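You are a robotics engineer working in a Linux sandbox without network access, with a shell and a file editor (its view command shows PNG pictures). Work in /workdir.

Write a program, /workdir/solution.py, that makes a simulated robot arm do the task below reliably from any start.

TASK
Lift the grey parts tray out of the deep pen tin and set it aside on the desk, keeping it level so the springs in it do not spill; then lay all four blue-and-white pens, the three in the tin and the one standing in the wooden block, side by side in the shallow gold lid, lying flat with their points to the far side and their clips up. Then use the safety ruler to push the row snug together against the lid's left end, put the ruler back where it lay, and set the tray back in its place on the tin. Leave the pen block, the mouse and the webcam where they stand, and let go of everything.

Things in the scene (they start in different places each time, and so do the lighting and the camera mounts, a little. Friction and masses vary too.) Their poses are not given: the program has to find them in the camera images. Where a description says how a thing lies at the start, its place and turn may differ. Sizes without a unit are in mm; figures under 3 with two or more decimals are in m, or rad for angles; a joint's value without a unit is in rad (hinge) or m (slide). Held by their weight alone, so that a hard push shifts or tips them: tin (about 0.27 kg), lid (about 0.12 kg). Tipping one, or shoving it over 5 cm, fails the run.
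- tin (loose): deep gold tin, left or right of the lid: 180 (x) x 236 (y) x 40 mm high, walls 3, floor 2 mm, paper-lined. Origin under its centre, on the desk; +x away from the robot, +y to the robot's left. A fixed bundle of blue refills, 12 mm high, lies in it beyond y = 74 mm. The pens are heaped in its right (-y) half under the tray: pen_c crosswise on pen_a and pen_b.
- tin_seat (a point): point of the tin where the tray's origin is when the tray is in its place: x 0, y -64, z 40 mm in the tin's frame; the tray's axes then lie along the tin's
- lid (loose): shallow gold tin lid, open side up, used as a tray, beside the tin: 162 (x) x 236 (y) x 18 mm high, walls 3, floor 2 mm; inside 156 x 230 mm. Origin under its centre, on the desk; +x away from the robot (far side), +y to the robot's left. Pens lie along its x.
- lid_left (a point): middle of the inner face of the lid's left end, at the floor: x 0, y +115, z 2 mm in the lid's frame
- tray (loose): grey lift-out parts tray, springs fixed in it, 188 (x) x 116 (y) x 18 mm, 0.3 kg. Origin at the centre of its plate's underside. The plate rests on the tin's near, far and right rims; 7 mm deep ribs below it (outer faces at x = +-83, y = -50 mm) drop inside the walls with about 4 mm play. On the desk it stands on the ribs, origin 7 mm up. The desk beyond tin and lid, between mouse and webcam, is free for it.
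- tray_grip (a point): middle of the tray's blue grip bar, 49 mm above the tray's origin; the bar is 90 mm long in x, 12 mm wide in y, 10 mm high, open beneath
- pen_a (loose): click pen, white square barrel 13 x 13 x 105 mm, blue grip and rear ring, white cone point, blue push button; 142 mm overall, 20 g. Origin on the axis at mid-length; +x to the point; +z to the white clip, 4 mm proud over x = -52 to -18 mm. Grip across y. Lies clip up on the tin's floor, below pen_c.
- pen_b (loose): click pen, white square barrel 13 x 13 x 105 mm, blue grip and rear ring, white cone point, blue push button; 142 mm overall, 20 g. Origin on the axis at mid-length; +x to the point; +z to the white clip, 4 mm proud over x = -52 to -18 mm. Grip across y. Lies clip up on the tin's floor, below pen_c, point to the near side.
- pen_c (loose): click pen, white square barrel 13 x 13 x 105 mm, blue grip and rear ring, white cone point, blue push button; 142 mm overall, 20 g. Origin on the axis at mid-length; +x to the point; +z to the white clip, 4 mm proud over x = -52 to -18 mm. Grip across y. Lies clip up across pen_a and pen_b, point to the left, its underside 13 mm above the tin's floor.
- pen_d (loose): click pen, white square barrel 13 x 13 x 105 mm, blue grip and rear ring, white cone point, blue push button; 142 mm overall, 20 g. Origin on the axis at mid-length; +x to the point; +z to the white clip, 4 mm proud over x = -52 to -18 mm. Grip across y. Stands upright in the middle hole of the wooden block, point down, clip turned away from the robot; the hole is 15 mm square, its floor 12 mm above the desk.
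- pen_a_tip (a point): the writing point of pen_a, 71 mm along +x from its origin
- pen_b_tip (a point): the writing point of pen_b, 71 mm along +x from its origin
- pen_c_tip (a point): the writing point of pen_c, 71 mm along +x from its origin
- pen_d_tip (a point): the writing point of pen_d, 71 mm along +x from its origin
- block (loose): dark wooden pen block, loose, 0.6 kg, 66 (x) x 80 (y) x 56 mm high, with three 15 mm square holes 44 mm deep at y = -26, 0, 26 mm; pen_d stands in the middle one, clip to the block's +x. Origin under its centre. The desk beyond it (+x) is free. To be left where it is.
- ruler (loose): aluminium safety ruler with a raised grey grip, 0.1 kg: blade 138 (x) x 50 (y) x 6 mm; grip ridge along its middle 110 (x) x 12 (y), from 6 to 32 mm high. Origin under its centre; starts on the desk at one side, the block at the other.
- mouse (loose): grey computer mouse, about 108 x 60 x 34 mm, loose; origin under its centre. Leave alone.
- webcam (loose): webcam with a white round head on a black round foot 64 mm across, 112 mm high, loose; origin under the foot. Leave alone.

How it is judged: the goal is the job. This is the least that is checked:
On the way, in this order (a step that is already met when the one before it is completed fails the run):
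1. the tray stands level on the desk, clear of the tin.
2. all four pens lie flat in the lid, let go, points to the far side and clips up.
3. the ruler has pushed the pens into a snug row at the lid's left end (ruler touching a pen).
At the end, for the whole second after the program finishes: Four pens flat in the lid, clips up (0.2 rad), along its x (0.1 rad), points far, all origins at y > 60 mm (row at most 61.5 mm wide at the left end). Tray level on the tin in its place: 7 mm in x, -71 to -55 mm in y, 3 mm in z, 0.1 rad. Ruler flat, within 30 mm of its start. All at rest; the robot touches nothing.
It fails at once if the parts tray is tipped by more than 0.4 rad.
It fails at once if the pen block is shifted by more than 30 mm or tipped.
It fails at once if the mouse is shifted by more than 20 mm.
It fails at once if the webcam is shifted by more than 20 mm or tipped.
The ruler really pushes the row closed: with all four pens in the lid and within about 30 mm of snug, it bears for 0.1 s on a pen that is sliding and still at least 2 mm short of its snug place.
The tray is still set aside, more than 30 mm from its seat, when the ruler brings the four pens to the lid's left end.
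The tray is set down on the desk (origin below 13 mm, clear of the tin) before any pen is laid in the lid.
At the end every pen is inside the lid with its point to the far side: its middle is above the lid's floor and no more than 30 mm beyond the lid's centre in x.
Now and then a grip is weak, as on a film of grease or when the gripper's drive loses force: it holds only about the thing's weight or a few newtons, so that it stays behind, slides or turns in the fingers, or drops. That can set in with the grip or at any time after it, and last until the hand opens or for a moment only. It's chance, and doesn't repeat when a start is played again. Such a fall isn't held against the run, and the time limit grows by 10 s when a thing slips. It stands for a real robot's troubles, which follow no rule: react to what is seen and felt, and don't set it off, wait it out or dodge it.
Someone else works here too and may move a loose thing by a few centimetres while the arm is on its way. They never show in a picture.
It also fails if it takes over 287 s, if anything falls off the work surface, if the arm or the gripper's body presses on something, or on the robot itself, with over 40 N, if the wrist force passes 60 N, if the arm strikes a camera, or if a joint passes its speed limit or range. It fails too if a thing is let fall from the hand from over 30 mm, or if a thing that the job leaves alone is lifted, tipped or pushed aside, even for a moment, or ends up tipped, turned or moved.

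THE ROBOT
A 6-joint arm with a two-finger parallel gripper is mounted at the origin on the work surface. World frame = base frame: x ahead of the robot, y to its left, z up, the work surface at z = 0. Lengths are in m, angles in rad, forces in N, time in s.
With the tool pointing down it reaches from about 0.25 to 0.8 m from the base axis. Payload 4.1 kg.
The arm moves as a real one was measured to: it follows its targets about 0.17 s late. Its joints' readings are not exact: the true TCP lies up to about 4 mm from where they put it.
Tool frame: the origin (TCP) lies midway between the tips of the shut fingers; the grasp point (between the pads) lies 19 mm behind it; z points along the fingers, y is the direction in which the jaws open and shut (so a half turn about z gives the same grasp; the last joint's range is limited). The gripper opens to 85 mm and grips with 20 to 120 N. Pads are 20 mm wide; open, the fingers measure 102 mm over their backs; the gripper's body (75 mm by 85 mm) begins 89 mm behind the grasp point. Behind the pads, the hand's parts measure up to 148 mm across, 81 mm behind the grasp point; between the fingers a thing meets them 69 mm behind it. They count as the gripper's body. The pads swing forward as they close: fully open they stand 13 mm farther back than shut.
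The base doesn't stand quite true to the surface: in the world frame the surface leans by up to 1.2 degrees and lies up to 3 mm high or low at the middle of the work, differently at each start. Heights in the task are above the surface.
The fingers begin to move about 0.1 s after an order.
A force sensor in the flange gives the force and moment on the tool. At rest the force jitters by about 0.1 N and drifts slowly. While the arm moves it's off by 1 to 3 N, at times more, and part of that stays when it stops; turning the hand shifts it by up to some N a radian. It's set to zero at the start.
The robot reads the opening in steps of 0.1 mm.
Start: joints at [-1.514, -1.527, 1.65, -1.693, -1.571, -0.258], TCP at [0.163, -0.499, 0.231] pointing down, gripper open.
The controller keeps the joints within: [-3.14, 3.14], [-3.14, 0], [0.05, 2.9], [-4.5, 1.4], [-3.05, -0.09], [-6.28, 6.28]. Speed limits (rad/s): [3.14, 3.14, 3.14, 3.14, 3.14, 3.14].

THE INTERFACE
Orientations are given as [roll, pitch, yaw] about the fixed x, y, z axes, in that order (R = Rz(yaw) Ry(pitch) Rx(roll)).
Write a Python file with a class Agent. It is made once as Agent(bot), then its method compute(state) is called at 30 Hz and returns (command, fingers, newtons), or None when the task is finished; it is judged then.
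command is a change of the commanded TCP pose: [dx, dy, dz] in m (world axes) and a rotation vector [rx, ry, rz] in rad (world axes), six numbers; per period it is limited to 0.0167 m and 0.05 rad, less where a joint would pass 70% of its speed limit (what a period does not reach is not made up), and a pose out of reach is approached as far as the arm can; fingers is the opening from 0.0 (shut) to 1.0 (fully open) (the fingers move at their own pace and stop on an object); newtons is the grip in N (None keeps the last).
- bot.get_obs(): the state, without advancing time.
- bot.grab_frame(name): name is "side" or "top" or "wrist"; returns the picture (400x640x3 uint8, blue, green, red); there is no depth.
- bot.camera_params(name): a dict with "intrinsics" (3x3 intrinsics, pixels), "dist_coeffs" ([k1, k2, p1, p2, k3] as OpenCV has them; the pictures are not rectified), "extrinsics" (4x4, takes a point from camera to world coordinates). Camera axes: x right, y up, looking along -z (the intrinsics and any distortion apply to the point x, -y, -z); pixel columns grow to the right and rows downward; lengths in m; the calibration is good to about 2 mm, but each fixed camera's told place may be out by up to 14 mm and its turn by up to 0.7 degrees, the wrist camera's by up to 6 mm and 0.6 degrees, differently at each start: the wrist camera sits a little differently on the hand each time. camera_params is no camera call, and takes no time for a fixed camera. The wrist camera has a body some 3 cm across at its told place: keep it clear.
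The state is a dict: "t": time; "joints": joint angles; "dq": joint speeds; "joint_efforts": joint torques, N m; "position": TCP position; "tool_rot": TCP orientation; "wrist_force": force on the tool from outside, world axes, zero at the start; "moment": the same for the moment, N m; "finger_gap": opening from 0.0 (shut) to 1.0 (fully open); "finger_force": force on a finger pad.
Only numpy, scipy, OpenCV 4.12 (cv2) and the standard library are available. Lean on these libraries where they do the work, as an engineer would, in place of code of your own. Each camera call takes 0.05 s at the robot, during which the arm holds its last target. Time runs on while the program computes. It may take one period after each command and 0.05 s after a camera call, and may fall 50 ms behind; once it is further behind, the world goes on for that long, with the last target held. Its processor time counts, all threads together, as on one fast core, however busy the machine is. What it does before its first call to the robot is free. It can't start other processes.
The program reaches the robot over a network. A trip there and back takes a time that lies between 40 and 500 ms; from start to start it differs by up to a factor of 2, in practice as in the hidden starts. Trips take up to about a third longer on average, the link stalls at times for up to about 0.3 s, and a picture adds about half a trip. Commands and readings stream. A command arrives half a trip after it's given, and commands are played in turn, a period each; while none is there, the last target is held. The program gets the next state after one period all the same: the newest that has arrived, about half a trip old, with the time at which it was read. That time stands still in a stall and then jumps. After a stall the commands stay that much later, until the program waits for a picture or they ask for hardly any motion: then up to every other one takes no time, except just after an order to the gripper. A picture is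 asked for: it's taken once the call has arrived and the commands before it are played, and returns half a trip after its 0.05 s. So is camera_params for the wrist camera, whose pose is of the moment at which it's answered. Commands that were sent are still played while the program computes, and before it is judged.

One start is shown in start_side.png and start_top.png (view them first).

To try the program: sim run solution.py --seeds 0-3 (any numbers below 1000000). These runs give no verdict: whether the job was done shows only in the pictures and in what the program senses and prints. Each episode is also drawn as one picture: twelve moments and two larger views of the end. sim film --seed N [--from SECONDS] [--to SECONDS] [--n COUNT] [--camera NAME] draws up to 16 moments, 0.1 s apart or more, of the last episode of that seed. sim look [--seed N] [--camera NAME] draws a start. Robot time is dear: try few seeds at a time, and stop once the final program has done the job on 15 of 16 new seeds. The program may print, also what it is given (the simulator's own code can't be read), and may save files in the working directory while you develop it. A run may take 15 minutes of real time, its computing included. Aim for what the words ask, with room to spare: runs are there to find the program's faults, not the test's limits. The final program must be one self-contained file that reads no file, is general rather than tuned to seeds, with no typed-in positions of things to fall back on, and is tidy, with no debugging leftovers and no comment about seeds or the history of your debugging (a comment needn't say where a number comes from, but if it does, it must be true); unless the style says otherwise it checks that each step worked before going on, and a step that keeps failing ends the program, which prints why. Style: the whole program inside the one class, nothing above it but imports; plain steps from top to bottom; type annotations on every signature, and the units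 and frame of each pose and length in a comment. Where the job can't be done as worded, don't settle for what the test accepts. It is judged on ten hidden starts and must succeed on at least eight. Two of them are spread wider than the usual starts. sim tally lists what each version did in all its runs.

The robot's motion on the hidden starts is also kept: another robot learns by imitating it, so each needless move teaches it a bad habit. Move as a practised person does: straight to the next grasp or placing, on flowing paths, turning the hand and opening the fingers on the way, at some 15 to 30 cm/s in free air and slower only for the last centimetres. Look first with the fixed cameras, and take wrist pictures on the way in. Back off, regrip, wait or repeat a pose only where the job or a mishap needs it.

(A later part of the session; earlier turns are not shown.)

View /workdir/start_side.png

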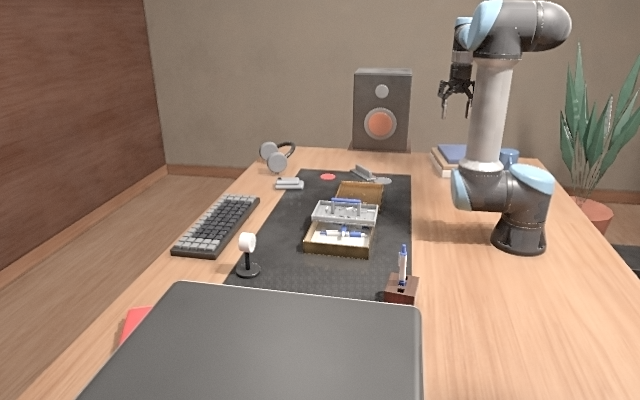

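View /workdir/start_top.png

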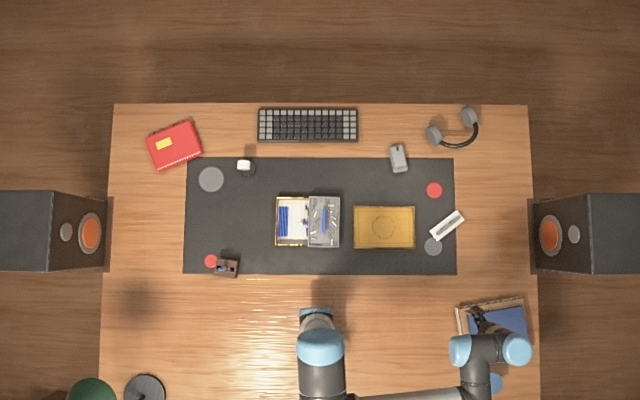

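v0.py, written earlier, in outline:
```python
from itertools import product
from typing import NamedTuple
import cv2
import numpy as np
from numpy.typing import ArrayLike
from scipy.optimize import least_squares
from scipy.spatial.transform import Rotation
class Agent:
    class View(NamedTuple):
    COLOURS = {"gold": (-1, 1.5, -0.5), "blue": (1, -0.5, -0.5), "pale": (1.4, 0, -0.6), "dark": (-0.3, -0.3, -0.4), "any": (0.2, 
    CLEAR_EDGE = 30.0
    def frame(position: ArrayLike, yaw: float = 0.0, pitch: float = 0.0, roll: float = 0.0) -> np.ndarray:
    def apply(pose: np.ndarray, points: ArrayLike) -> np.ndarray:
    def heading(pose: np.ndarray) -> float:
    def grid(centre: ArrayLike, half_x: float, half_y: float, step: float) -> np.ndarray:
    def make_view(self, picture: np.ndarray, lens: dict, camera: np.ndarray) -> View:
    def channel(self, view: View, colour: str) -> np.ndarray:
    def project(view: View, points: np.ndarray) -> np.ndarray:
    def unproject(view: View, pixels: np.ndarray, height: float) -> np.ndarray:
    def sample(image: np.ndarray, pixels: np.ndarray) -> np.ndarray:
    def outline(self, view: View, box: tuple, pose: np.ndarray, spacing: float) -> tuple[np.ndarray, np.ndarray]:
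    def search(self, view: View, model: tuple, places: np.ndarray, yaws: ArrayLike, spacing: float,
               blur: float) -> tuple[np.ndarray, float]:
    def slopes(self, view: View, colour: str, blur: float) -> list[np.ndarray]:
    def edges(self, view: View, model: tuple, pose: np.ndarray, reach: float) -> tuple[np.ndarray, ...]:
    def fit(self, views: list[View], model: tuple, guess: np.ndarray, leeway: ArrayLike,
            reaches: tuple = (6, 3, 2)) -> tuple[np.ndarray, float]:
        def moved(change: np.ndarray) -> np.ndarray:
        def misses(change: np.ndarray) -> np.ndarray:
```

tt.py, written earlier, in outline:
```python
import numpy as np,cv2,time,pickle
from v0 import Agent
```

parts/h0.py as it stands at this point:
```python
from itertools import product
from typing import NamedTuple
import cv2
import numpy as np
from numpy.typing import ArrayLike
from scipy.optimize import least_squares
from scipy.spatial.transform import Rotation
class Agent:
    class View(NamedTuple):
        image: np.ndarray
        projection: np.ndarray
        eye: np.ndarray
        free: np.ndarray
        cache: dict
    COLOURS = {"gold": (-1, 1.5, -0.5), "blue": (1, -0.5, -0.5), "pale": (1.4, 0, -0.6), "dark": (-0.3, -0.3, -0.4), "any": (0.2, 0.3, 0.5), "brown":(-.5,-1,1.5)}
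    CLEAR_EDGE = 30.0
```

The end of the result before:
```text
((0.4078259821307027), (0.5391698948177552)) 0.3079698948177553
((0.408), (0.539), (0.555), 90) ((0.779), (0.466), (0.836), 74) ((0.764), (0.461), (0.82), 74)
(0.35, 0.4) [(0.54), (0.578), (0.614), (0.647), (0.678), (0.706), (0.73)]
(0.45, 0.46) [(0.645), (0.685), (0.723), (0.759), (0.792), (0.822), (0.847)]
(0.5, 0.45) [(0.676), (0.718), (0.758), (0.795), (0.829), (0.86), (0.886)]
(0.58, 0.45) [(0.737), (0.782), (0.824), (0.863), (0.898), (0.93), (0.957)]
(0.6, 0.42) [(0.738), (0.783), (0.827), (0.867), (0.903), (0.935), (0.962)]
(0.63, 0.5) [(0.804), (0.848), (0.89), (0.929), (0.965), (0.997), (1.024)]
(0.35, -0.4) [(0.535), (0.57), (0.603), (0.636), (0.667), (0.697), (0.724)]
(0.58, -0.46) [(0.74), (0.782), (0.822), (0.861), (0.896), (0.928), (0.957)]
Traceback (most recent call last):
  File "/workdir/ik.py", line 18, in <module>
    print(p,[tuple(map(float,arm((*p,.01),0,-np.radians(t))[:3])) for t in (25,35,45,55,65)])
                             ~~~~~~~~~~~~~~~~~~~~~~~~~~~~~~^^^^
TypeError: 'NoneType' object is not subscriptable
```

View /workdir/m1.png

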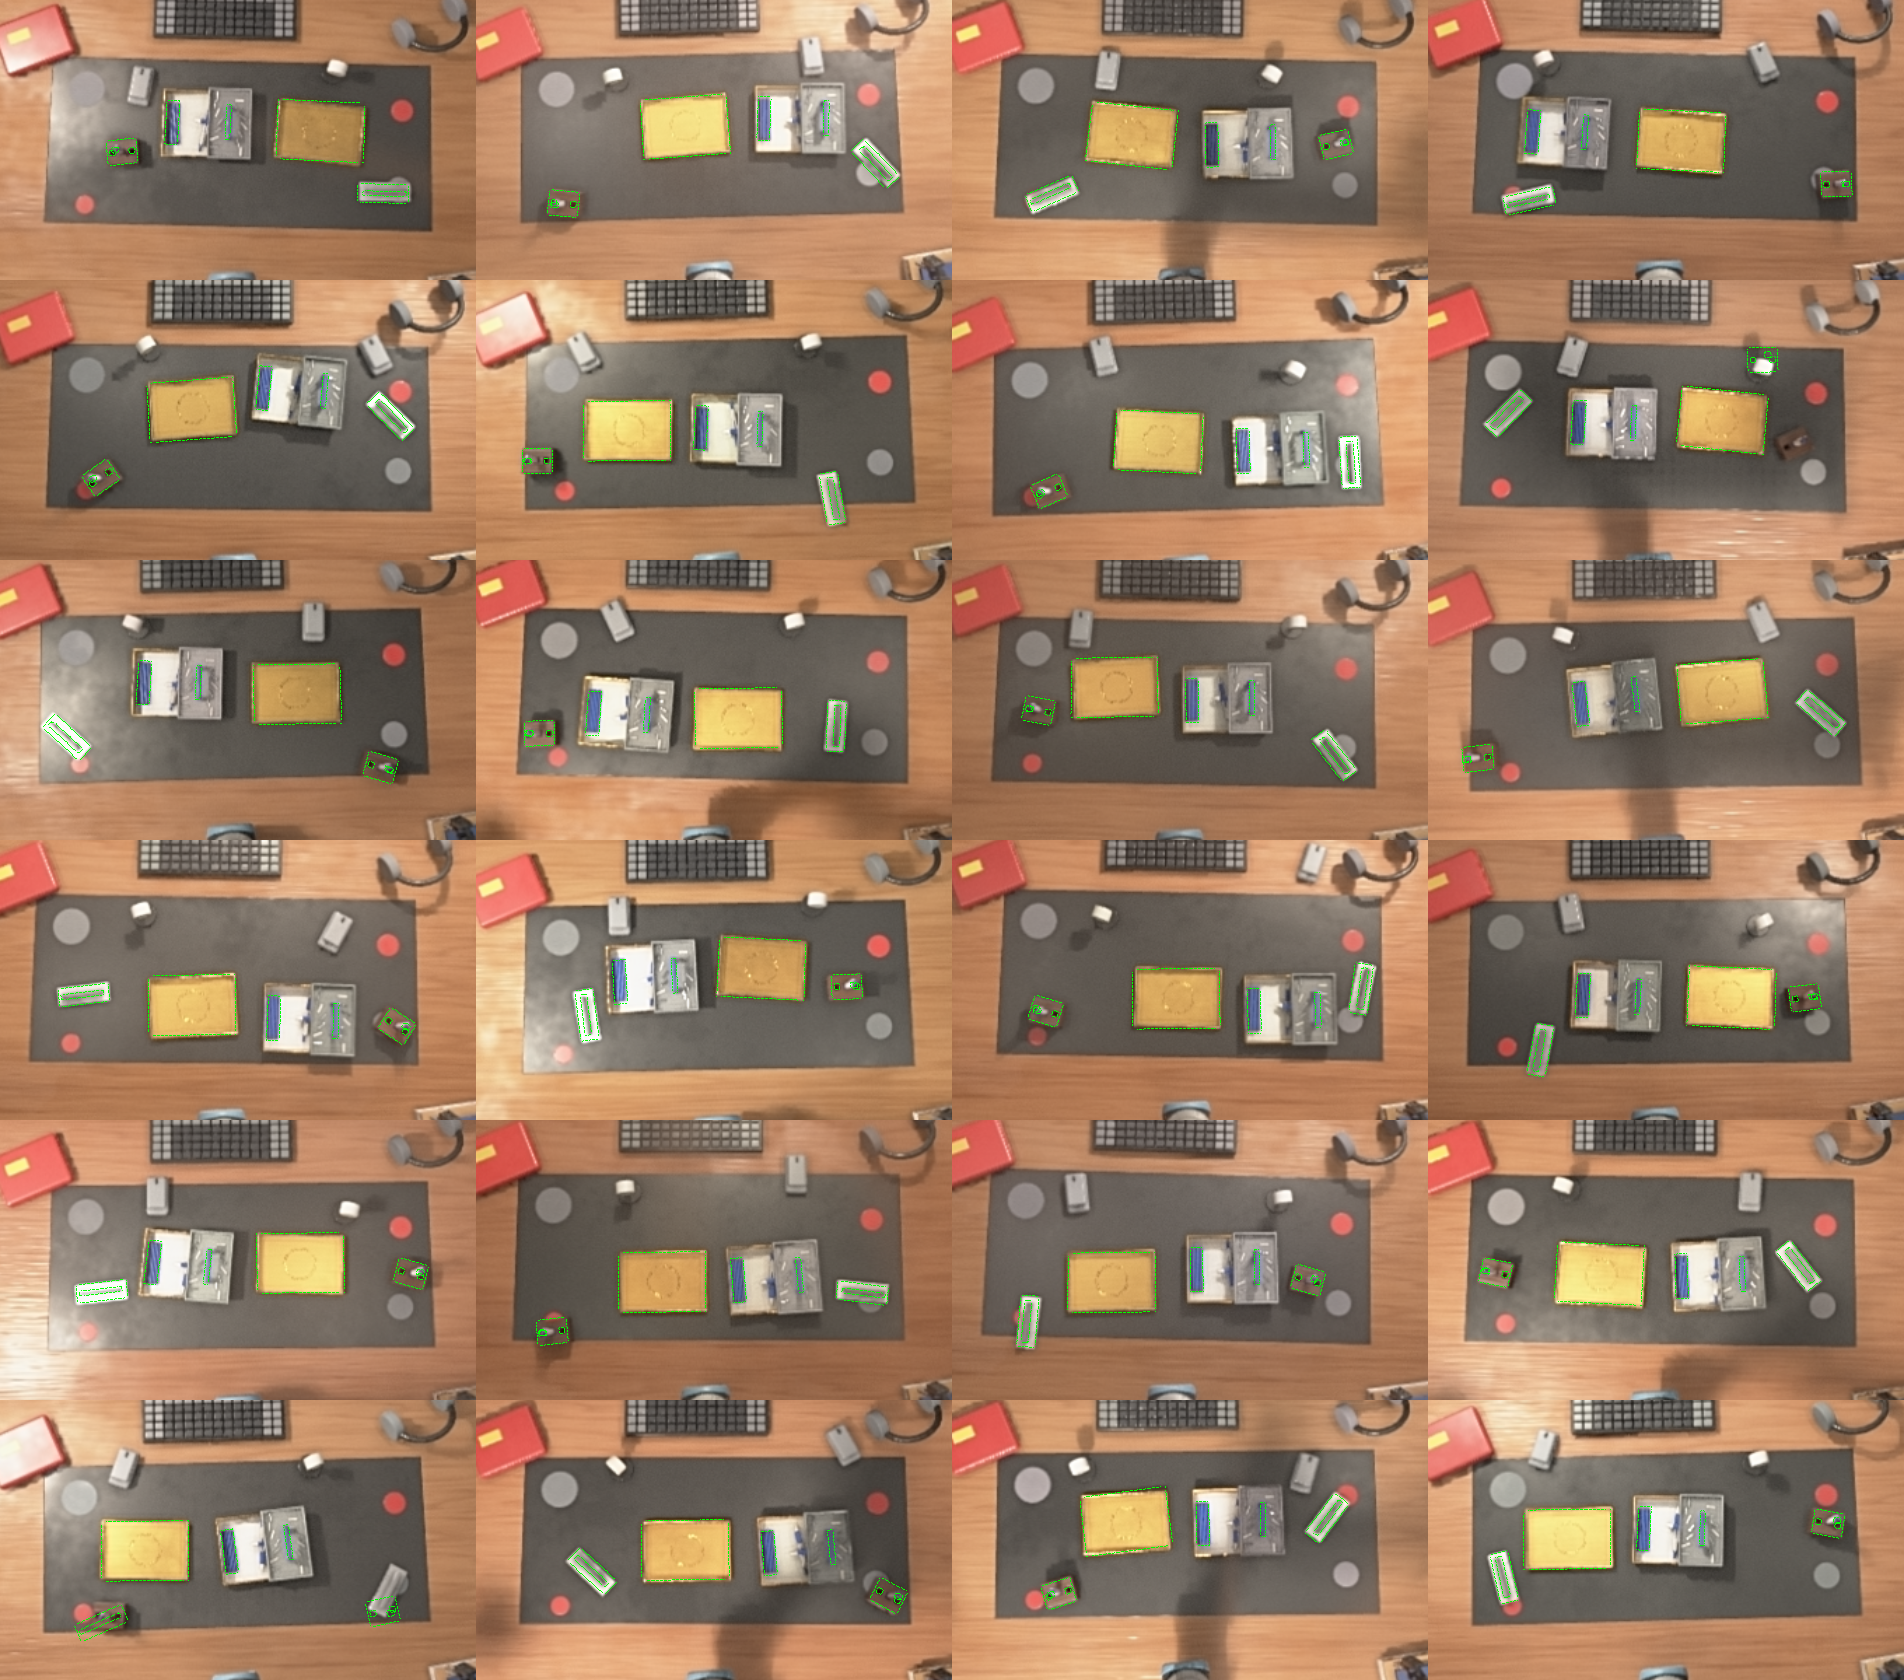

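```bash
cd /workdir; for s in $(seq 48 119); do f=$(sim look --seed $s --camera top | awk '{print $2}'); mv $f top/$s.png; done
cat > tw.py <<'E'
import numpy as np,cv2,time,pickle
from v0 import Agent
from tt import draw
from scipy.spatial.transform import Rotation as R
np.set_printoptions(precision=2,suppress=True,linewidth=150)
a=Agent()
FL=np.diag([1.,-1,-1,1])
def load(n):
    im,o,c=pickle.load(open(f'd/p_{n}.pk','rb'));T=np.eye(4);T[:3,:3]=R.from_euler('xyz',o['tool_rot']).as_matrix();T[:3,3]=o['position']
    return im,T,c,o
im,T,c,o=load('start');M=np.linalg.inv(T)@c['extrinsics']@FL
def pads(th=6.5,w=22,zt=-13): return tuple(("any",(0,s*(42.5+th/2),zt-14),(w,th,28)) for s in (-1,1))
def show(p):return np.r_[p[:3,3]*1000,R.from_matrix(p[:3,:3]).as_euler('xyz',degrees=True)]
out=[]
for n in ['start','ruler']+list(range(22)):
    im=load(n)[0] if isinstance(n,str) else cv2.imread(f'wr/{n}.png')
    v=a.make_view(im,c,M)
    P=pads()
    g=np.vstack([a.grid((0,0,z),.014,.014,.0007) for z in np.arange(-.012,.0121,.003)])
    p,sc=a.search(v,P,g,[-.02,0,.02],.003,1.)
    p2,s2=a.fit([v],P,p,[.004,.004,.004,.004,.004,.01],(4,2,2))
    print(n,show(p),round(sc,2),show(p2),round(s2,2))
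    b=cv2.resize(v.image.astype(np.uint8),None,fx=2,fy=2,interpolation=cv2.INTER_CUBIC);draw(b,v,P,p2,f=2);out.append(b[420:660,320:960])
cv2.imwrite('m.png',np.vstack([np.hstack(out[i:i+3]) for i in range(0,24,3)]))
E
python3 tw.py
```

View /workdir/m.png

```text
start [-2.8  2.8 -6.   0.   0.   0. ] 0.58 [-3.54  2.42 -4.58  0.11 -0.01 -0.34] 0.61
ruler [-2.8   2.1  -3.    0.    0.   -1.15] 0.55 [-3.23  2.17 -3.56  0.13  0.02 -1.56] 0.65
0 [-2.8  2.8 -6.   0.   0.   0. ] 0.58 [-3.55  2.42 -4.58  0.11 -0.01 -0.34] 0.6
1 [-2.1 -2.8 -3.   0.   0.   0. ] 0.66 [-2.85 -3.08 -3.25  0.11 -0.04 -0.33] 0.56
2 [-4.2   2.1  -3.    0.    0.    1.15] 0.63 [-4.65  2.09 -1.69  0.05 -0.01  0.42] 0.64
3 [ 0.7  0.7 -6.   0.   0.   0. ] 0.67 [-0.03  1.15 -5.69 -0.05  0.01  0.15] 0.56
4 [1.4 1.4 3.  0.  0.  0. ] 0.65 [ 0.94  0.98  2.08  0.02 -0.02 -0.2 ] 0.56
5 [ 4.2  2.8 -0.   0.   0.   0. ] 0.68 [ 4.06  2.44  0.13 -0.05 -0.01  0.44] 0.53
6 [-0.7   2.8  -9.    0.    0.   -1.15] 0.67 [-0.89  2.6  -6.85 -0.03  0.   -0.53] 0.61
7 [-0.  -0.7 -6.   0.   0.   0. ] 0.63 [-0.77 -0.46 -4.14 -0.04 -0.02 -0.13] 0.61
8 [-5.6   0.7   3.    0.    0.   -1.15] 0.54 [-5.16  0.48  2.77  0.03  0.01 -1.11] 0.56
9 [-0.    3.5  -3.    0.    0.   -1.15] 0.66 [-0.22  3.42 -3.71 -0.06  0.03 -0.27] 0.6
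10 [-3.5  -2.8  -0.    0.    0.   -1.15] 0.68 [-3.62 -2.98  0.65  0.   -0.01 -0.62] 0.57
11 [-4.2  2.8 -3.   0.   0.   0. ] 0.61 [-4.91  2.94 -0.59 -0.08 -0.01  0.38] 0.57
12 [-2.1  -2.8   3.    0.    0.    1.15] 0.5 [-2.01 -3.03  5.25  0.05 -0.02  0.78] 0.56
13 [-0.   4.2 -6.   0.   0.   0. ] 0.57 [-0.44  4.26 -5.12 -0.02  0.02  0.24] 0.55
14 [ 0.7  2.1 -3.   0.   0.   0. ] 0.49 [ 0.45  2.31 -3.59  0.01  0.   -0.22] 0.52
15 [ 3.5 -4.2 -6.   0.   0.   0. ] 0.47 [ 3.51 -4.46 -6.65  0.04 -0.01 -0.25] 0.53
16 [-1.4 -0.  -6.   0.   0.   0. ] 0.5 [-0.89  0.09 -5.22 -0.08  0.01  0.21] 0.49
17 [ 2.8  0.7 -6.   0.   0.   0. ] 0.63 [ 2.92  0.15 -5.95 -0.02 -0.    0.31] 0.63
18 [-3.5  2.1 -6.   0.   0.   0. ] 0.66 [-3.95  1.83 -6.42  0.04 -0.01  0.17] 0.55
19 [-0.   -2.1  -3.    0.    0.    1.15] 0.52 [-0.22 -2.2  -2.25 -0.08  0.    1.78] 0.49
20 [-0.   1.4 -6.   0.   0.   0. ] 0.56 [-0.58  1.01 -4.94  0.01 -0.01 -0.21] 0.56
21 [ 2.8   1.4  -3.    0.    0.    1.15] 0.61 [ 2.66  1.39 -3.95 -0.13  0.01  1.63] 0.64
```

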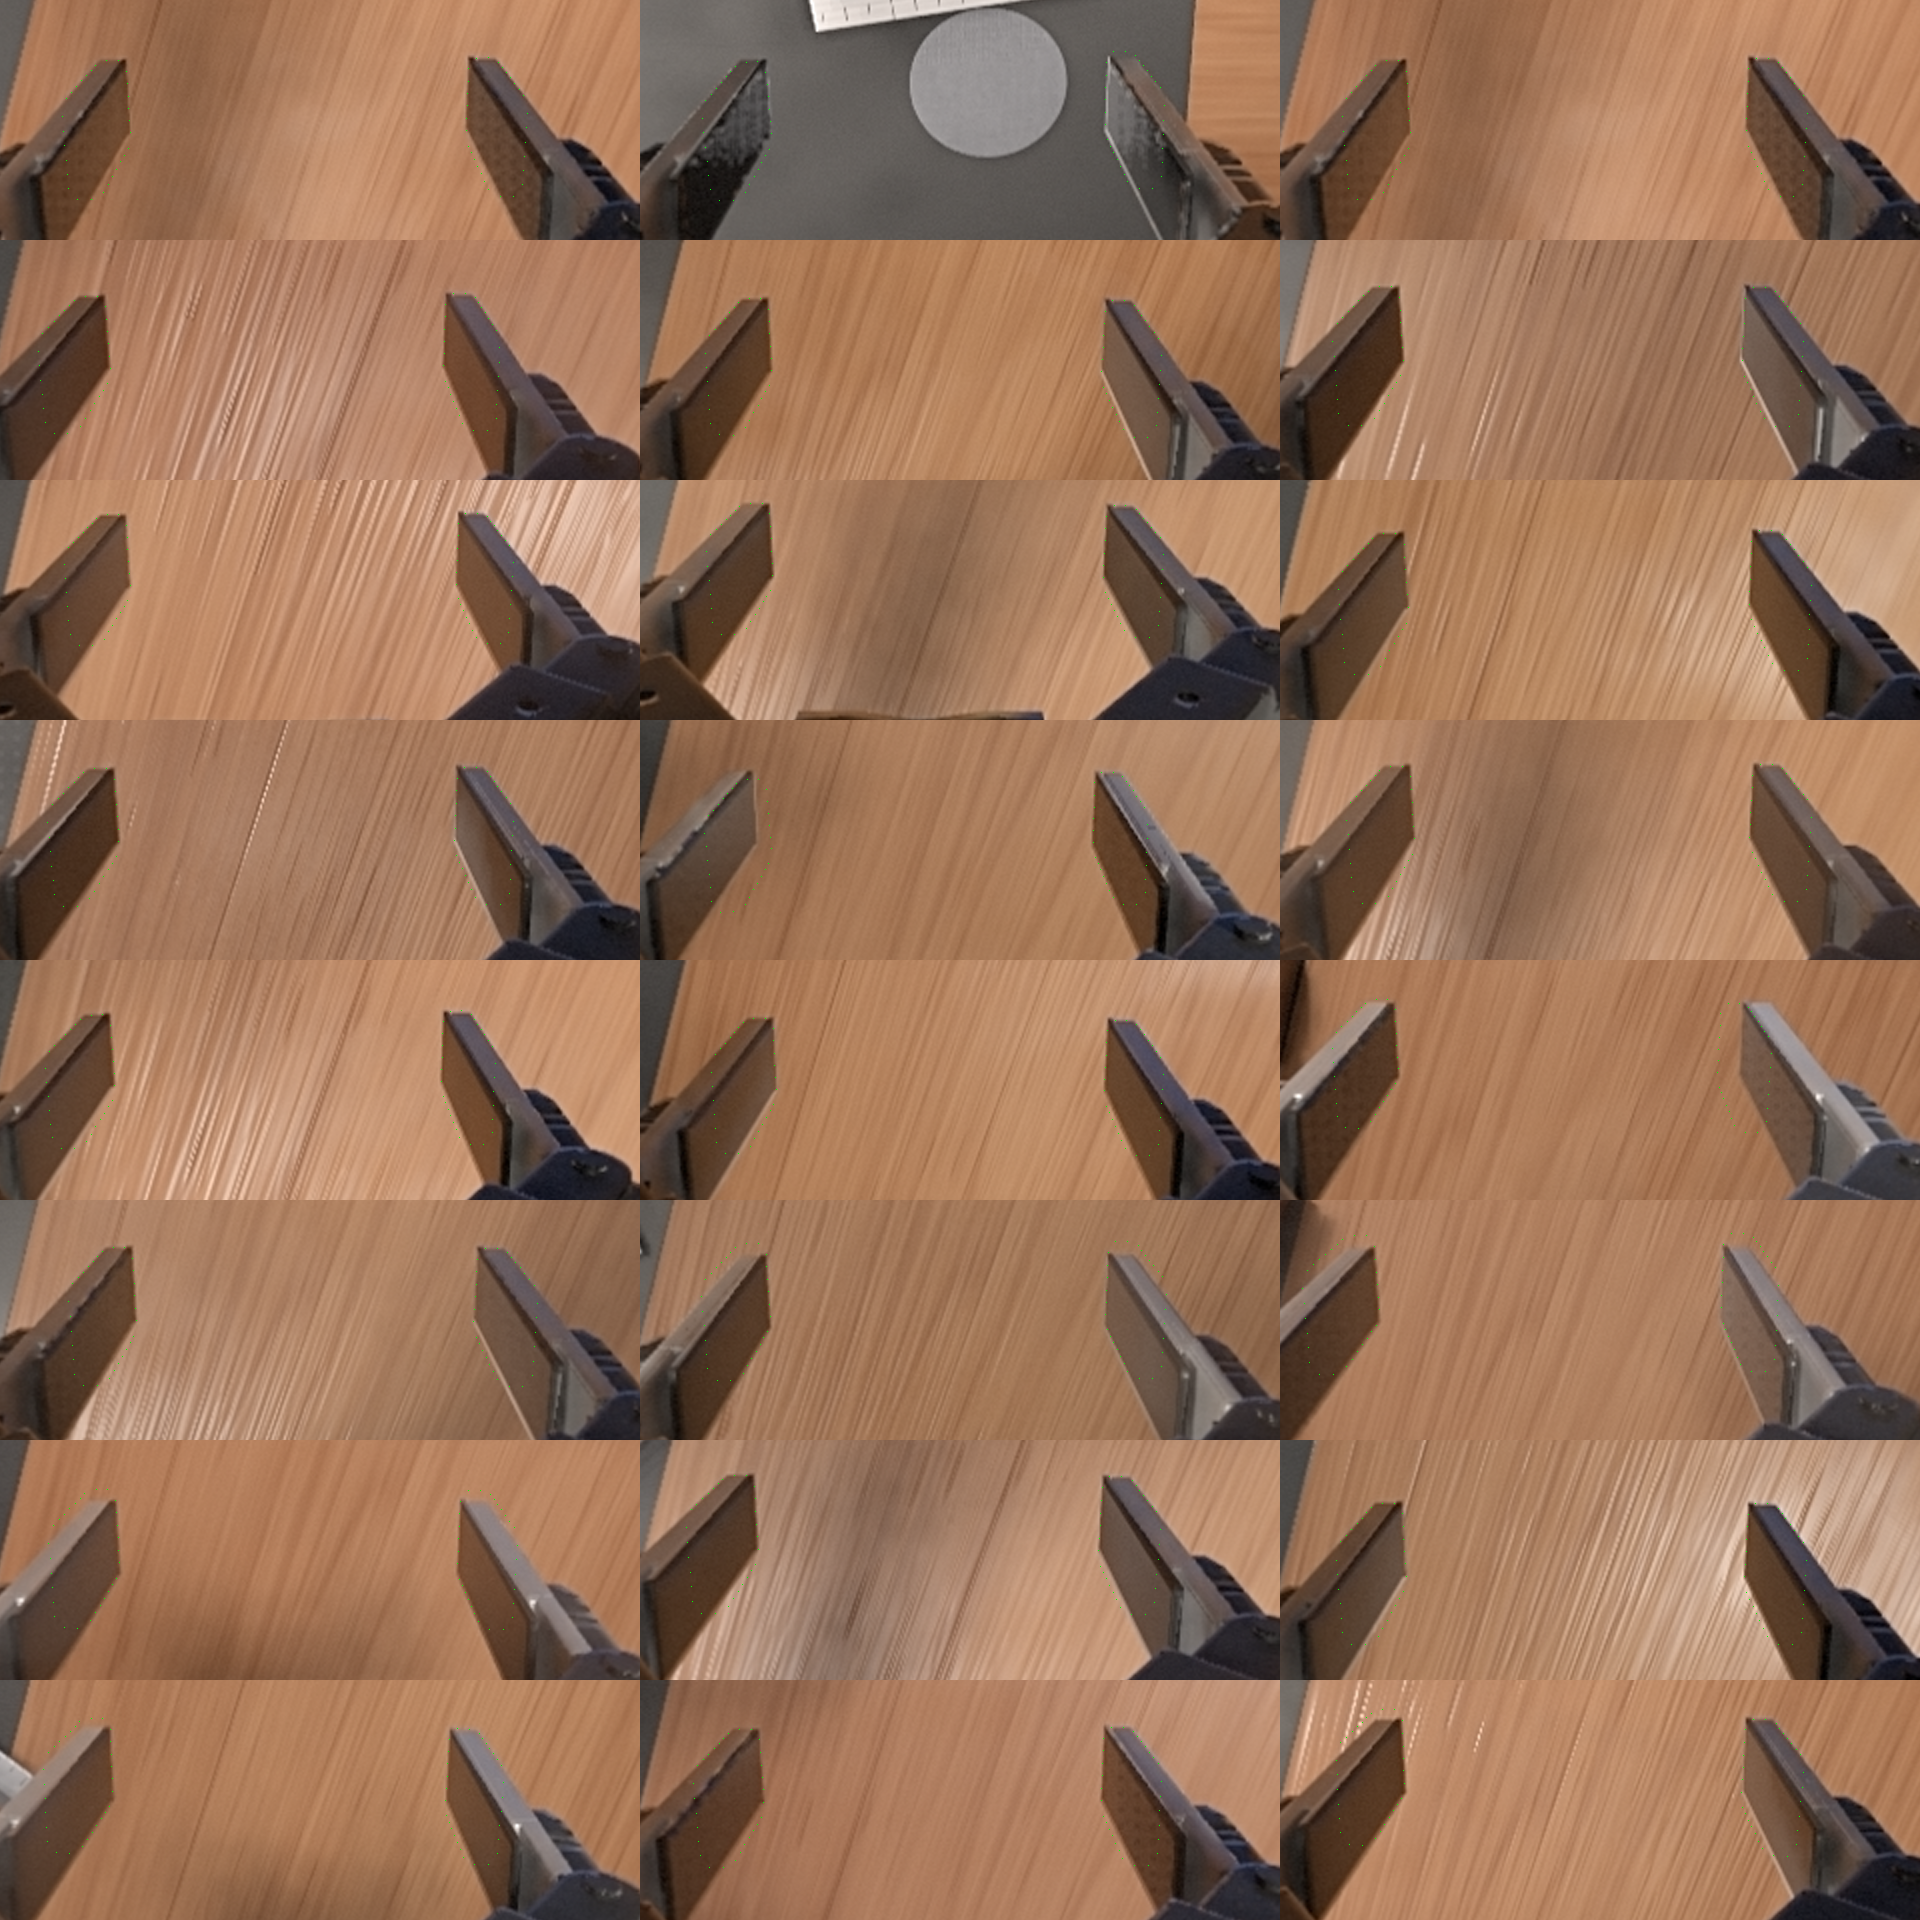

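```bash
cd /workdir; sed -i 's/"brown":(-.5,-1,1.5)/"brown":(-.5,-1,1.5),"cool":(.7,0,-1)/' parts/h0.py; cat parts/h0.py parts/vision.py > v0.py
cat > tw2.py <<'E'
import numpy as np,cv2,time,pickle
from v0 import Agent
from tt import draw
from scipy.spatial.transform import Rotation as R
np.set_printoptions(precision=2,suppress=True,linewidth=150)
a=Agent()
FL=np.diag([1.,-1,-1,1])
def load(n):
    im,o,c=pickle.load(open(f'd/p_{n}.pk','rb'));T=np.eye(4);T[:3,:3]=R.from_euler('xyz',o['tool_rot']).as_matrix();T[:3,3]=o['position']
    return im,T,c,o
def show(p):return np.r_[p[:3,3]*1000,R.from_matrix(p[:3,:3]).as_euler('xyz',degrees=True)]
im,T,c,o=load('start');M=np.linalg.inv(T)@c['extrinsics']@FL
def pads(th=6.5,w=22,zt=-13): return tuple(("cool",(0,s*(42.5+th/2),zt-14),(w,th,28)) for s in (-1,1))
v=a.make_view(im,c,M)
g=np.vstack([a.grid((0,0,z),.014,.014,.0007) for z in np.arange(-.012,.0121,.003)])
for th,w in ((6,22),(7,22),(7.5,22),(6.5,20),(6.5,21),(6.5,22)):
  P=pads(th,w);p,sc=a.search(v,P,g,[0],.003,1.);p2,s2=a.fit([v],P,p,[.004,.004,.004,.004,.004,.01],(4,2,2));print(th,w,show(p2),s2)
M=np.linalg.inv(p2)@M
def view(n):
    im,T,c,o=load(n);v=a.make_view(im,c,T@M);v.free[300:]=0;return v
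LID=(("gold",(0,0,9),(162,236,18)),);TIN=(("gold",(0,0,20),(180,236,40)),)
TRAY=(("blue",(0,0,49),(90,12,10)),("any",(0,0,9),(188,116,18)))
RUL=(("pale",(0,0,3),(138,50,6)),)
BLK=(("any",(0,0,56),(66,80,0)),("dark",(0,26,56),(15,15,0)),("dark",(0,-26,56),(15,15,0)))
PEN=(("blue",(36,0,0),(32,13,13)),("blue",(-63,0,0),(16,6,6)))
out=[]
for n,m,c0,y in [('lid',LID,(.51,.27,0),0),('block',LID,(.51,.27,0),0),('tray',TIN,(.5,-.06,0),-.1),('tray2',TIN,(.5,-.06,0),-.1),('tray4',TIN,(.5,-.06,0),-.1),('tin',TIN,(.5,-.06,0),-.1),('tin90',TIN,(.5,-.06,0),-.1),('tinlow',TIN,(.5,-.06,0),-.1),
  ('tray',TRAY,(.49,-.125,.04),-.1),('tray2',TRAY,(.49,-.125,.04),-.1),('tray3',TRAY,(.49,-.125,.04),-.1),('tray4',TRAY,(.49,-.125,.08),-.1),('tray5',TRAY,(.71,.03,.007),0),('ruler',RUL,(.47,-.42,0),-1.37),('block',BLK,(.45,.45,0),-.2),('block45',BLK,(.45,.45,0),-.2),
  ('tin',PEN,(.49,-.11,.02),1.57),('tin90',PEN,(.49,-.11,.02),1.57),('tinlow',PEN,(.49,-.11,.02),1.57),('tin',PEN,(.49,-.07,.008),0),('tin90',PEN,(.49,-.07,.008),0),('tinlow',PEN,(.49,-.07,.008),0),('tin',PEN,(.49,-.14,.008),3),('tin90',PEN,(.49,-.14,.008),3)]:
    t=time.process_time();v=view(n)
    p,sc=a.search(v,m,a.grid(c0,.05,.05,.002),y+np.arange(-.2,.21,.04),.02 if m is not PEN else .006,2.);t1=time.process_time()-t
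    p2,s2=a.fit([v],m,p,[.01,.01,.01,.02*(m is not PEN),.02*(m is not PEN),.05])
    print(n,show(p),round(sc,2),show(p2),round(s2,2),round(t1,3),round(time.process_time()-t,3))
    b=v.image.astype(np.uint8);draw(b,v,m,p2);out.append(b)
    if m is PEN and n=='tinlow' and y==1.57 or m is PEN and n=='tin90' and y==1.57:
        X,Y=np.meshgrid(np.arange(-.08,.0801,.0001),np.arange(-.012,.012,.0001));pts=np.dstack([X,Y,X*0+.0055])
        r=a.sample(v.image,a.project(v,a.apply(p2,pts))).astype(np.uint8)
        for k in range(0,1601,100):cv2.line(r,(k,0),(k,25),(0,0,255))
        cv2.imwrite(f'pen_{n}.png',r)
cv2.imwrite('m.png',np.vstack([np.hstack(out[i:i+4]) for i in range(0,24,4)]))
cv2.imwrite('m0.png',np.vstack([cv2.imread('pen_tinlow.png'),cv2.imread('pen_tin90.png')]))
E
OMP_NUM_THREADS=1 python3 tw2.py
```

View /workdir/m0.png

```text
6 22 [-2.97  2.41 -4.79  0.1  -0.04 -0.49] 0.4934210526315789
7 22 [-4.06  2.42 -4.26  0.06  0.02 -0.36] 0.5128205128205128
7.5 22 [-4.67  2.4  -4.27  0.06  0.01 -0.35] 0.42948717948717946
6.5 20 [-2.47  2.42 -4.62  0.1  -0.01 -0.35] 0.5763888888888888
6.5 21 [-3.    2.44 -4.57  0.1  -0.02 -0.35] 0.5202702702702703
6.5 22 [-3.53  2.44 -4.61  0.1  -0.01 -0.32] 0.5131578947368421
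lid [504.   252.     0.     0.     0.     2.29] 0.47 [504.44 249.24   5.58   0.87   0.03   2.44] 0.63 0.043 0.053
block [502.   266.     0.     0.     0.     2.29] 0.8 [501.23 266.77   3.16   2.75   0.21   2.28] 0.98 0.044 0.056
tray [494.   -56.     0.     0.     0.    -5.73] 0.39 [494.89 -58.29   2.75   0.06   0.26  -5.63] 0.51 0.046 0.055
tray2 [496.   -56.     0.     0.     0.    -5.73] 0.34 [495.58 -56.37  -0.34  -0.    -0.03  -5.74] 0.51 0.047 0.055
tray4 [494.   -64.     0.     0.     0.    -5.73] 0.33 [494.08 -64.09  -0.05   0.04  -0.3   -5.13] 0.48 0.045 0.054
tin [494.   -66.     0.     0.     0.    -5.73] 0.45 [493.41 -66.64   2.74   0.3   -0.26  -5.03] 1.0 0.038 0.047
tin90 [492.   -72.     0.     0.     0.    -5.73] 0.4 [492.04 -72.02   1.64   0.59  -0.    -4.96] 1.0 0.044 0.054
tinlow [494.   -66.     0.     0.     0.    -5.73] 0.36 [493.31 -66.8    2.46   0.24  -0.14  -5.11] 1.0 0.041 0.05
tray [ 488.   -125.     40.      0.      0.     -5.73] 0.83 [ 489.86 -124.67   31.04   -1.48   -0.21   -5.82] 0.88 0.028 0.039
tray2 [ 488.   -123.     40.      0.      0.     -5.73] 0.83 [ 490.5  -124.68   32.03   -1.28   -0.53   -5.93] 0.88 0.035 0.046
tray3 [ 488.   -125.     40.      0.      0.     -5.73] 0.59 [ 490.39 -125.08   34.1    -0.88   -0.4    -5.92] 0.86 0.04 0.051
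tray4 [ 488.   -133.     80.      0.      0.     -5.73] 0.63 [ 489.36 -134.29   75.1    -1.32    0.05   -4.93] 0.84 0.037 0.047
tray5 [710.    24.     7.     0.     0.    -2.29] 0.95 [710.03  24.28  10.18   1.07  -0.37  -0.33] 0.91 0.03 0.042
ruler [ 474.   -428.      0.      0.      0.    -80.79] 0.99 [ 473.84 -429.29   -3.67    0.64    0.15  -81.6 ] 1.0 0.021 0.031
block [440.   458.     0.     0.     0.   -11.46] 0.79 [441.11 457.94  10.35   0.24   0.13 -10.76] 0.78 0.035 0.049
block45 [432.   458.     0.     0.     0.   -11.46] 0.87 [438.34 458.17   8.54   0.82   1.39 -11.2 ] 0.95 0.035 0.046
tin [ 486.   -104.     20.      0.      0.     87.66] 0.97 [ 484.66 -102.39   19.38    0.      0.     88.75] 0.79 0.024 0.037
tin90 [ 486.   -106.     20.      0.      0.     87.66] 0.98 [ 485.41 -104.73   17.6     0.      0.     87.71] 0.9 0.027 0.038
tinlow [ 484.   -104.     20.      0.      0.     87.66] 0.91 [ 485.81 -103.35   20.13    0.      0.     87.42] 0.63 0.031 0.051
tin [486. -62.   8.   0.   0.   0.] 0.67 [485.65 -61.26   6.19   0.     0.     0.39] 0.51 0.033 0.042
tin90 [486.   -66.     8.     0.     0.     4.58] 0.97 [486.29 -65.95   5.06   0.     0.     5.28] 0.99 0.027 0.036
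tinlow [486. -62.   8.   0.   0.   0.] 0.55 [485.58 -61.09   6.53   0.     0.    -0.31] 0.57 0.027 0.037
tin [ 486.   -140.      8.      0.      0.    165.01] 0.96 [ 484.22 -140.44   -1.64    0.      0.    164.36] 0.89 0.027 0.037
tin90 [ 488.   -142.      8.      0.      0.    165.01] 0.93 [ 487.23 -142.69    4.27    0.      0.    164.94] 0.79 0.025 0.034
```

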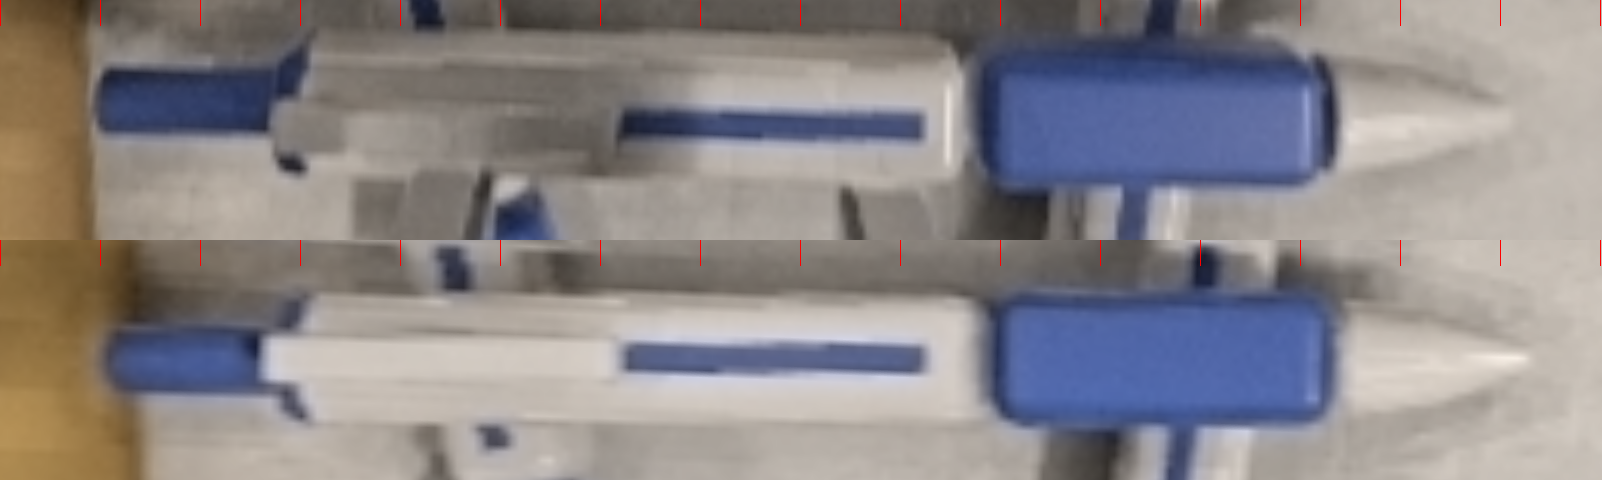

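```bash
cd /workdir; cat >> tw2.py <<'E'
from scipy.optimize import least_squares
sets=[(TIN,['tin','tin90','tinlow'],(.493,-.068,.002),-.088),(LID,['block','block45'],(.501,.267,.003),.04),(BLK,['block','block45'],(.44,.458,.009),-.19)]
obs=[]
for k,(m,ns,c0,y) in enumerate(sets):
    for n in ns:
        v=view(n);p,_=a.search(v,m,a.grid(c0,.01,.01,.001),[y],.02,2.);p,s=a.fit([v],m,p,[.01,.01,.01,.02,.02,.05]);e=a.edges(v,m,p,2);obs.append((k,load(n)[1],e));print(n,show(p),s)
def P6(x):
    T=np.eye(4);T[:3,:3]=R.from_rotvec(x[3:6]).as_matrix();T[:3,3]=x[:3];return T
for fs in (1e-5,.02):
  def res(x):
    K=np.array(c['intrinsics']).copy();K[0,0]*=1+x[6];K[1,1]*=1+x[6];r=[]
    for k,T,(pts,nr,px,st) in obs:
        O=a.frame(sets[k][2],sets[k][3])@P6(x[7+6*k:13+6*k]);q=a.apply(np.linalg.inv(T@P6(x[:6])@M)@O,pts)@K.T
        r.append(np.sum((q[:,:2]/q[:,2:]-px)*nr,1)*(st>12))
    return np.r_[np.concatenate(r),x[6]/fs*.3,x[:3]/.02,x[3:6]/.03]
  s=least_squares(res,np.zeros(25),loss='cauchy',f_scale=.5,x_scale=.01);print(s.x[:3]*1e3,np.degrees(s.x[3:6]),s.x[6]*100,np.median(abs(s.fun)),[show(a.frame(sets[k][2],sets[k][3])@P6(s.x[7+6*k:13+6*k])) for k in range(3)])
sel=[0,1,5,8,10,13,14,15]
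ims=[cv2.resize(out[i][20:320,60:510],None,fx=2,fy=2,interpolation=cv2.INTER_NEAREST) for i in sel]
cv2.imwrite('m.png',np.vstack([np.hstack(ims[i:i+2]) for i in (0,2,4,6)]))
E
OMP_NUM_THREADS=1 python3 tw2.py | tail -12
```

View /workdir/m.png

```text
tinlow [486. -62.   8.   0.   0.   0.] 0.55 [485.58 -61.09   6.53   0.     0.    -0.31] 0.57 0.024 0.034
tin [ 486.   -140.      8.      0.      0.    165.01] 0.96 [ 484.22 -140.44   -1.64    0.      0.    164.36] 0.89 0.022 0.032
tin90 [ 488.   -142.      8.      0.      0.    165.01] 0.93 [ 487.23 -142.69    4.27    0.      0.    164.94] 0.79 0.022 0.031
tin [493.41 -66.63   2.76   0.27  -0.27  -5.04] 1.0
tin90 [492.03 -72.     1.64   0.6    0.    -4.96] 1.0
tinlow [493.31 -66.81   2.47   0.24  -0.15  -5.1 ] 1.0
block [501.24 266.77   3.22   2.71   0.24   2.3 ] 0.9782608695652174
block45 [497.17 263.74   3.18   1.43  -0.28   1.69] 0.9696969696969697
block [441.24 457.92  10.63   0.22   0.06 -10.75] 0.7736842105263158
block45 [438.5  458.12   8.63   0.8    1.34 -11.15] 0.9473684210526315
[-0.23 -0.55 -0.57] [-0.58 -0.25 -0.69] -1.2313299551649187e-06 0.22082166993648297 [array([492.28, -66.92,   2.15,   0.34,  -0.03,  -4.29]), array([502.12, 265.31,   4.91,   1.98,   0.89,   2.73]), array([438.69, 457.92,  10.13,   1.21,   1.56, -10.55])]
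[-0.36 -0.69 -0.3 ] [-0.59 -0.27 -0.68] -0.08331039091166265 0.21963946593208997 [array([492.16, -66.78,   2.07,   0.32,  -0.01,  -4.29]), array([501.98, 265.43,   4.94,   1.98,   0.91,   2.72]), array([438.58, 458.05,  10.18,   1.21,   1.57, -10.55])]
```

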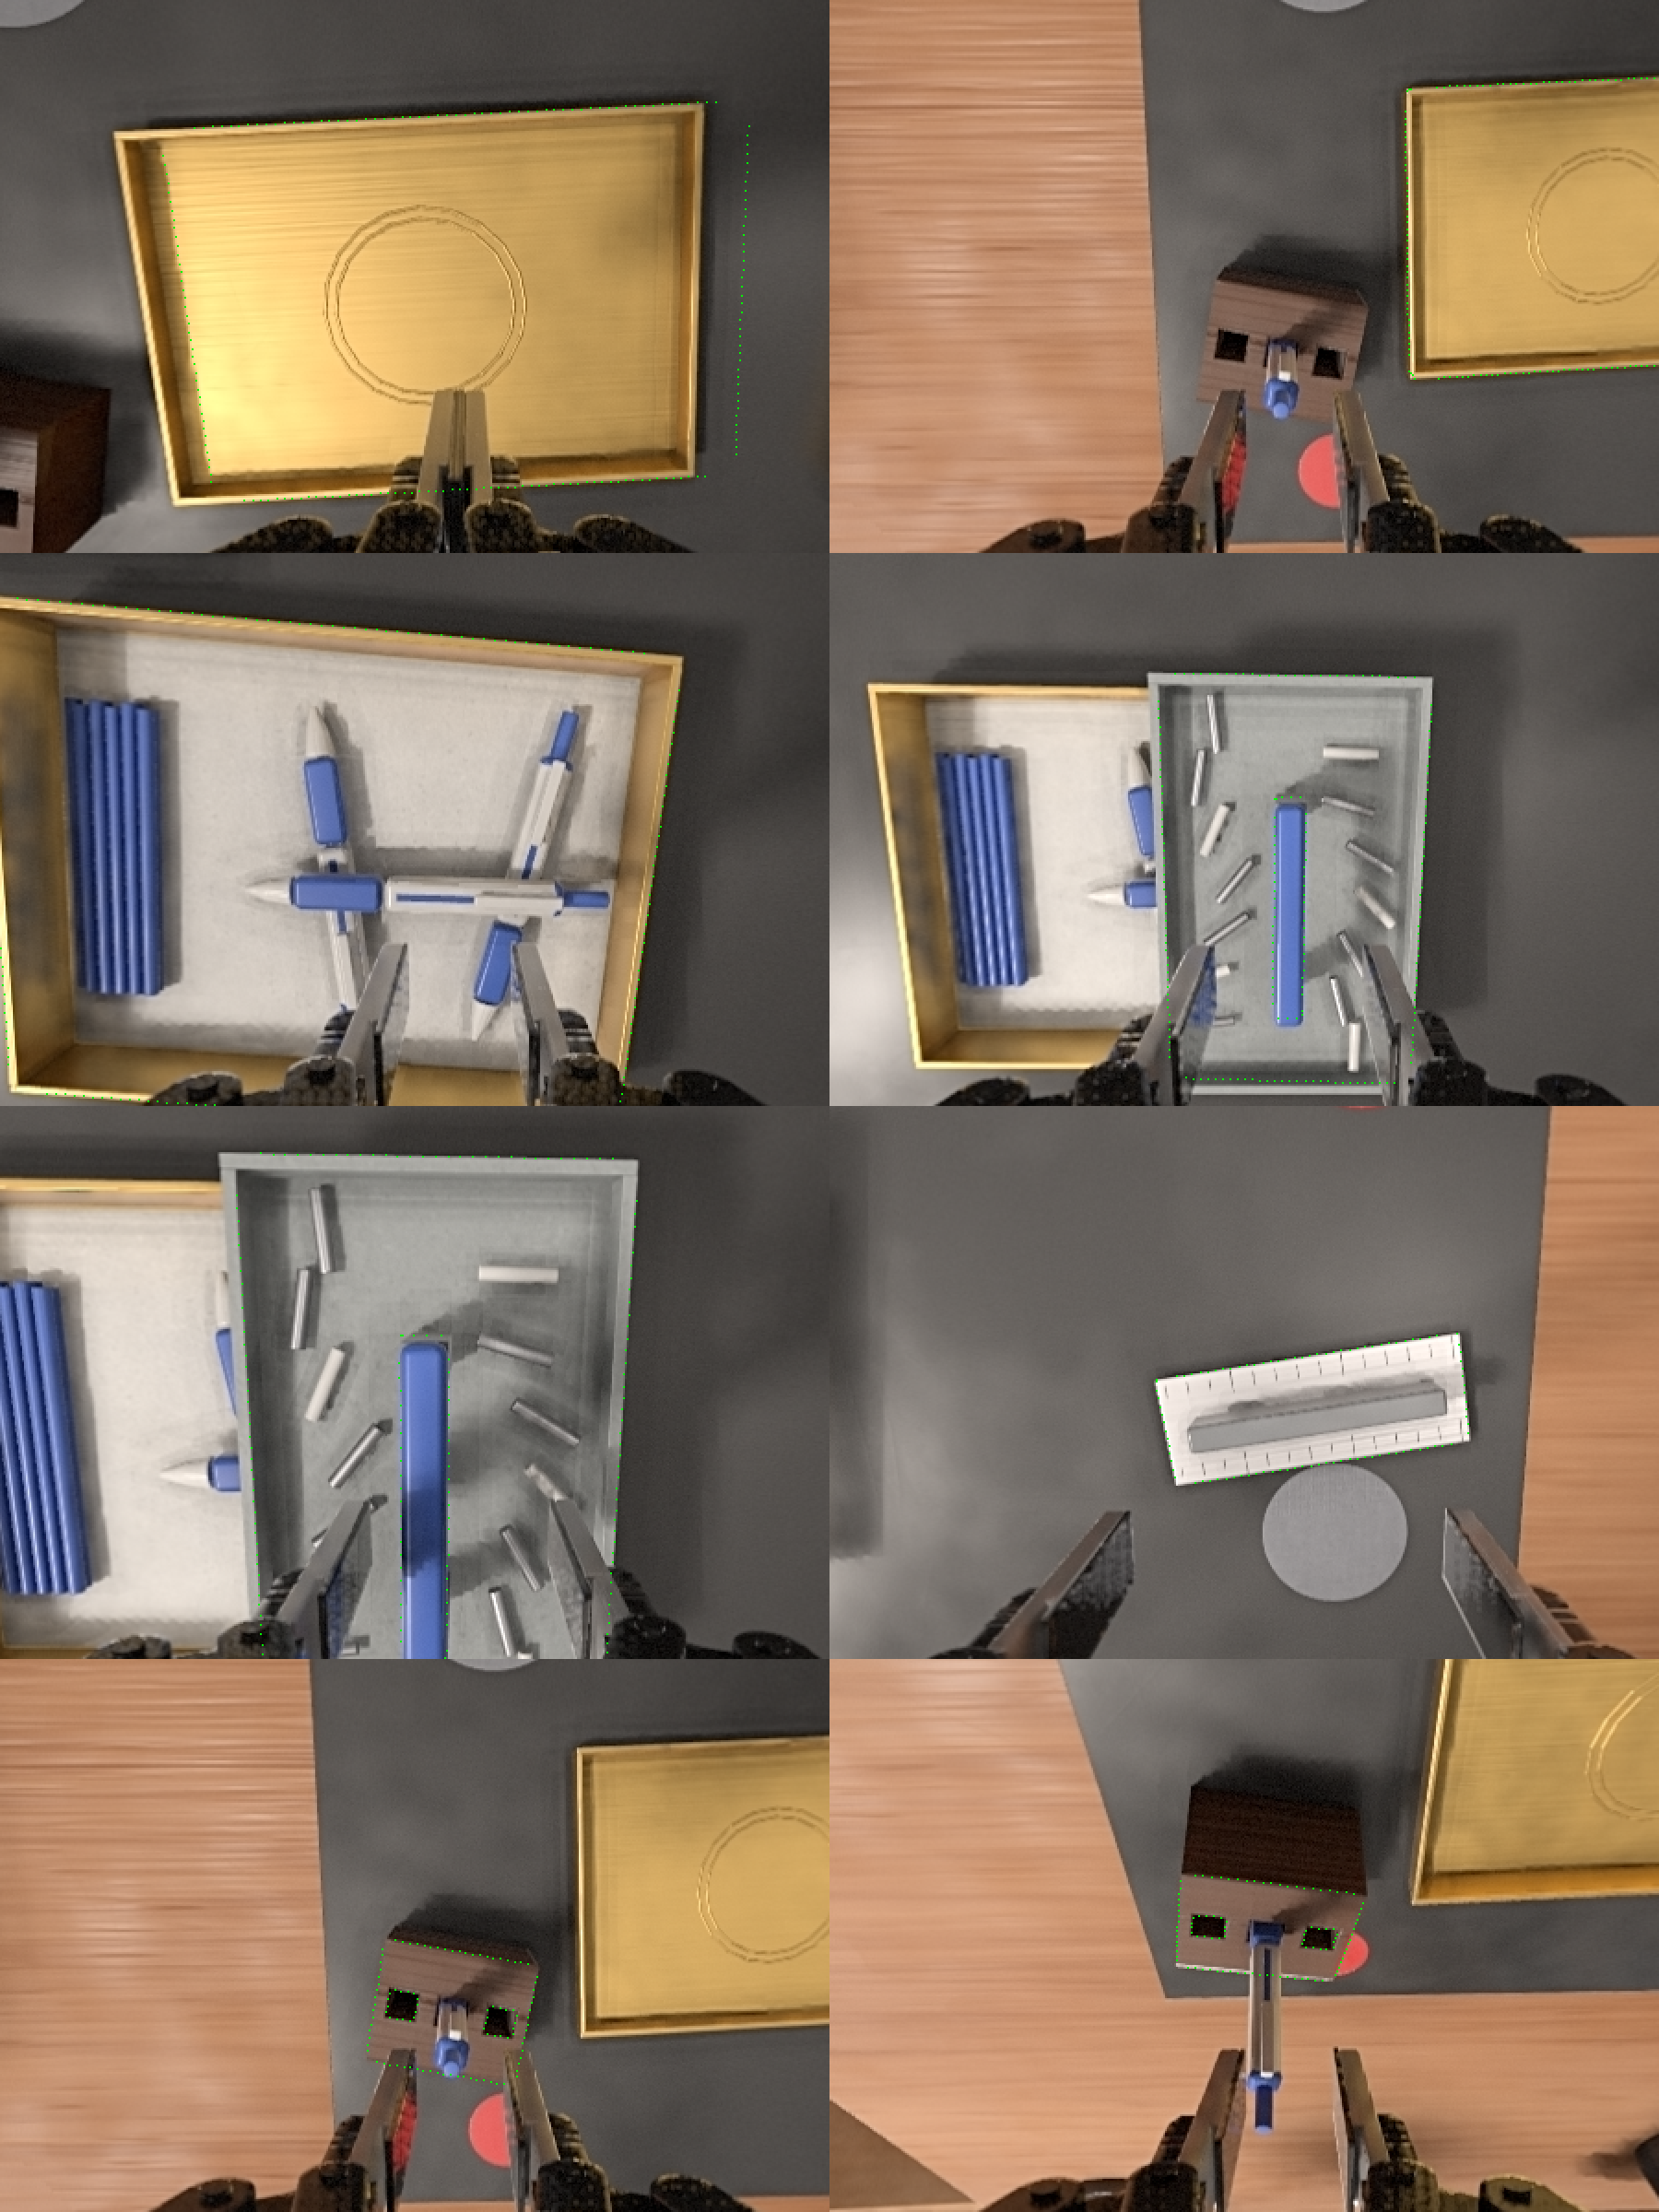

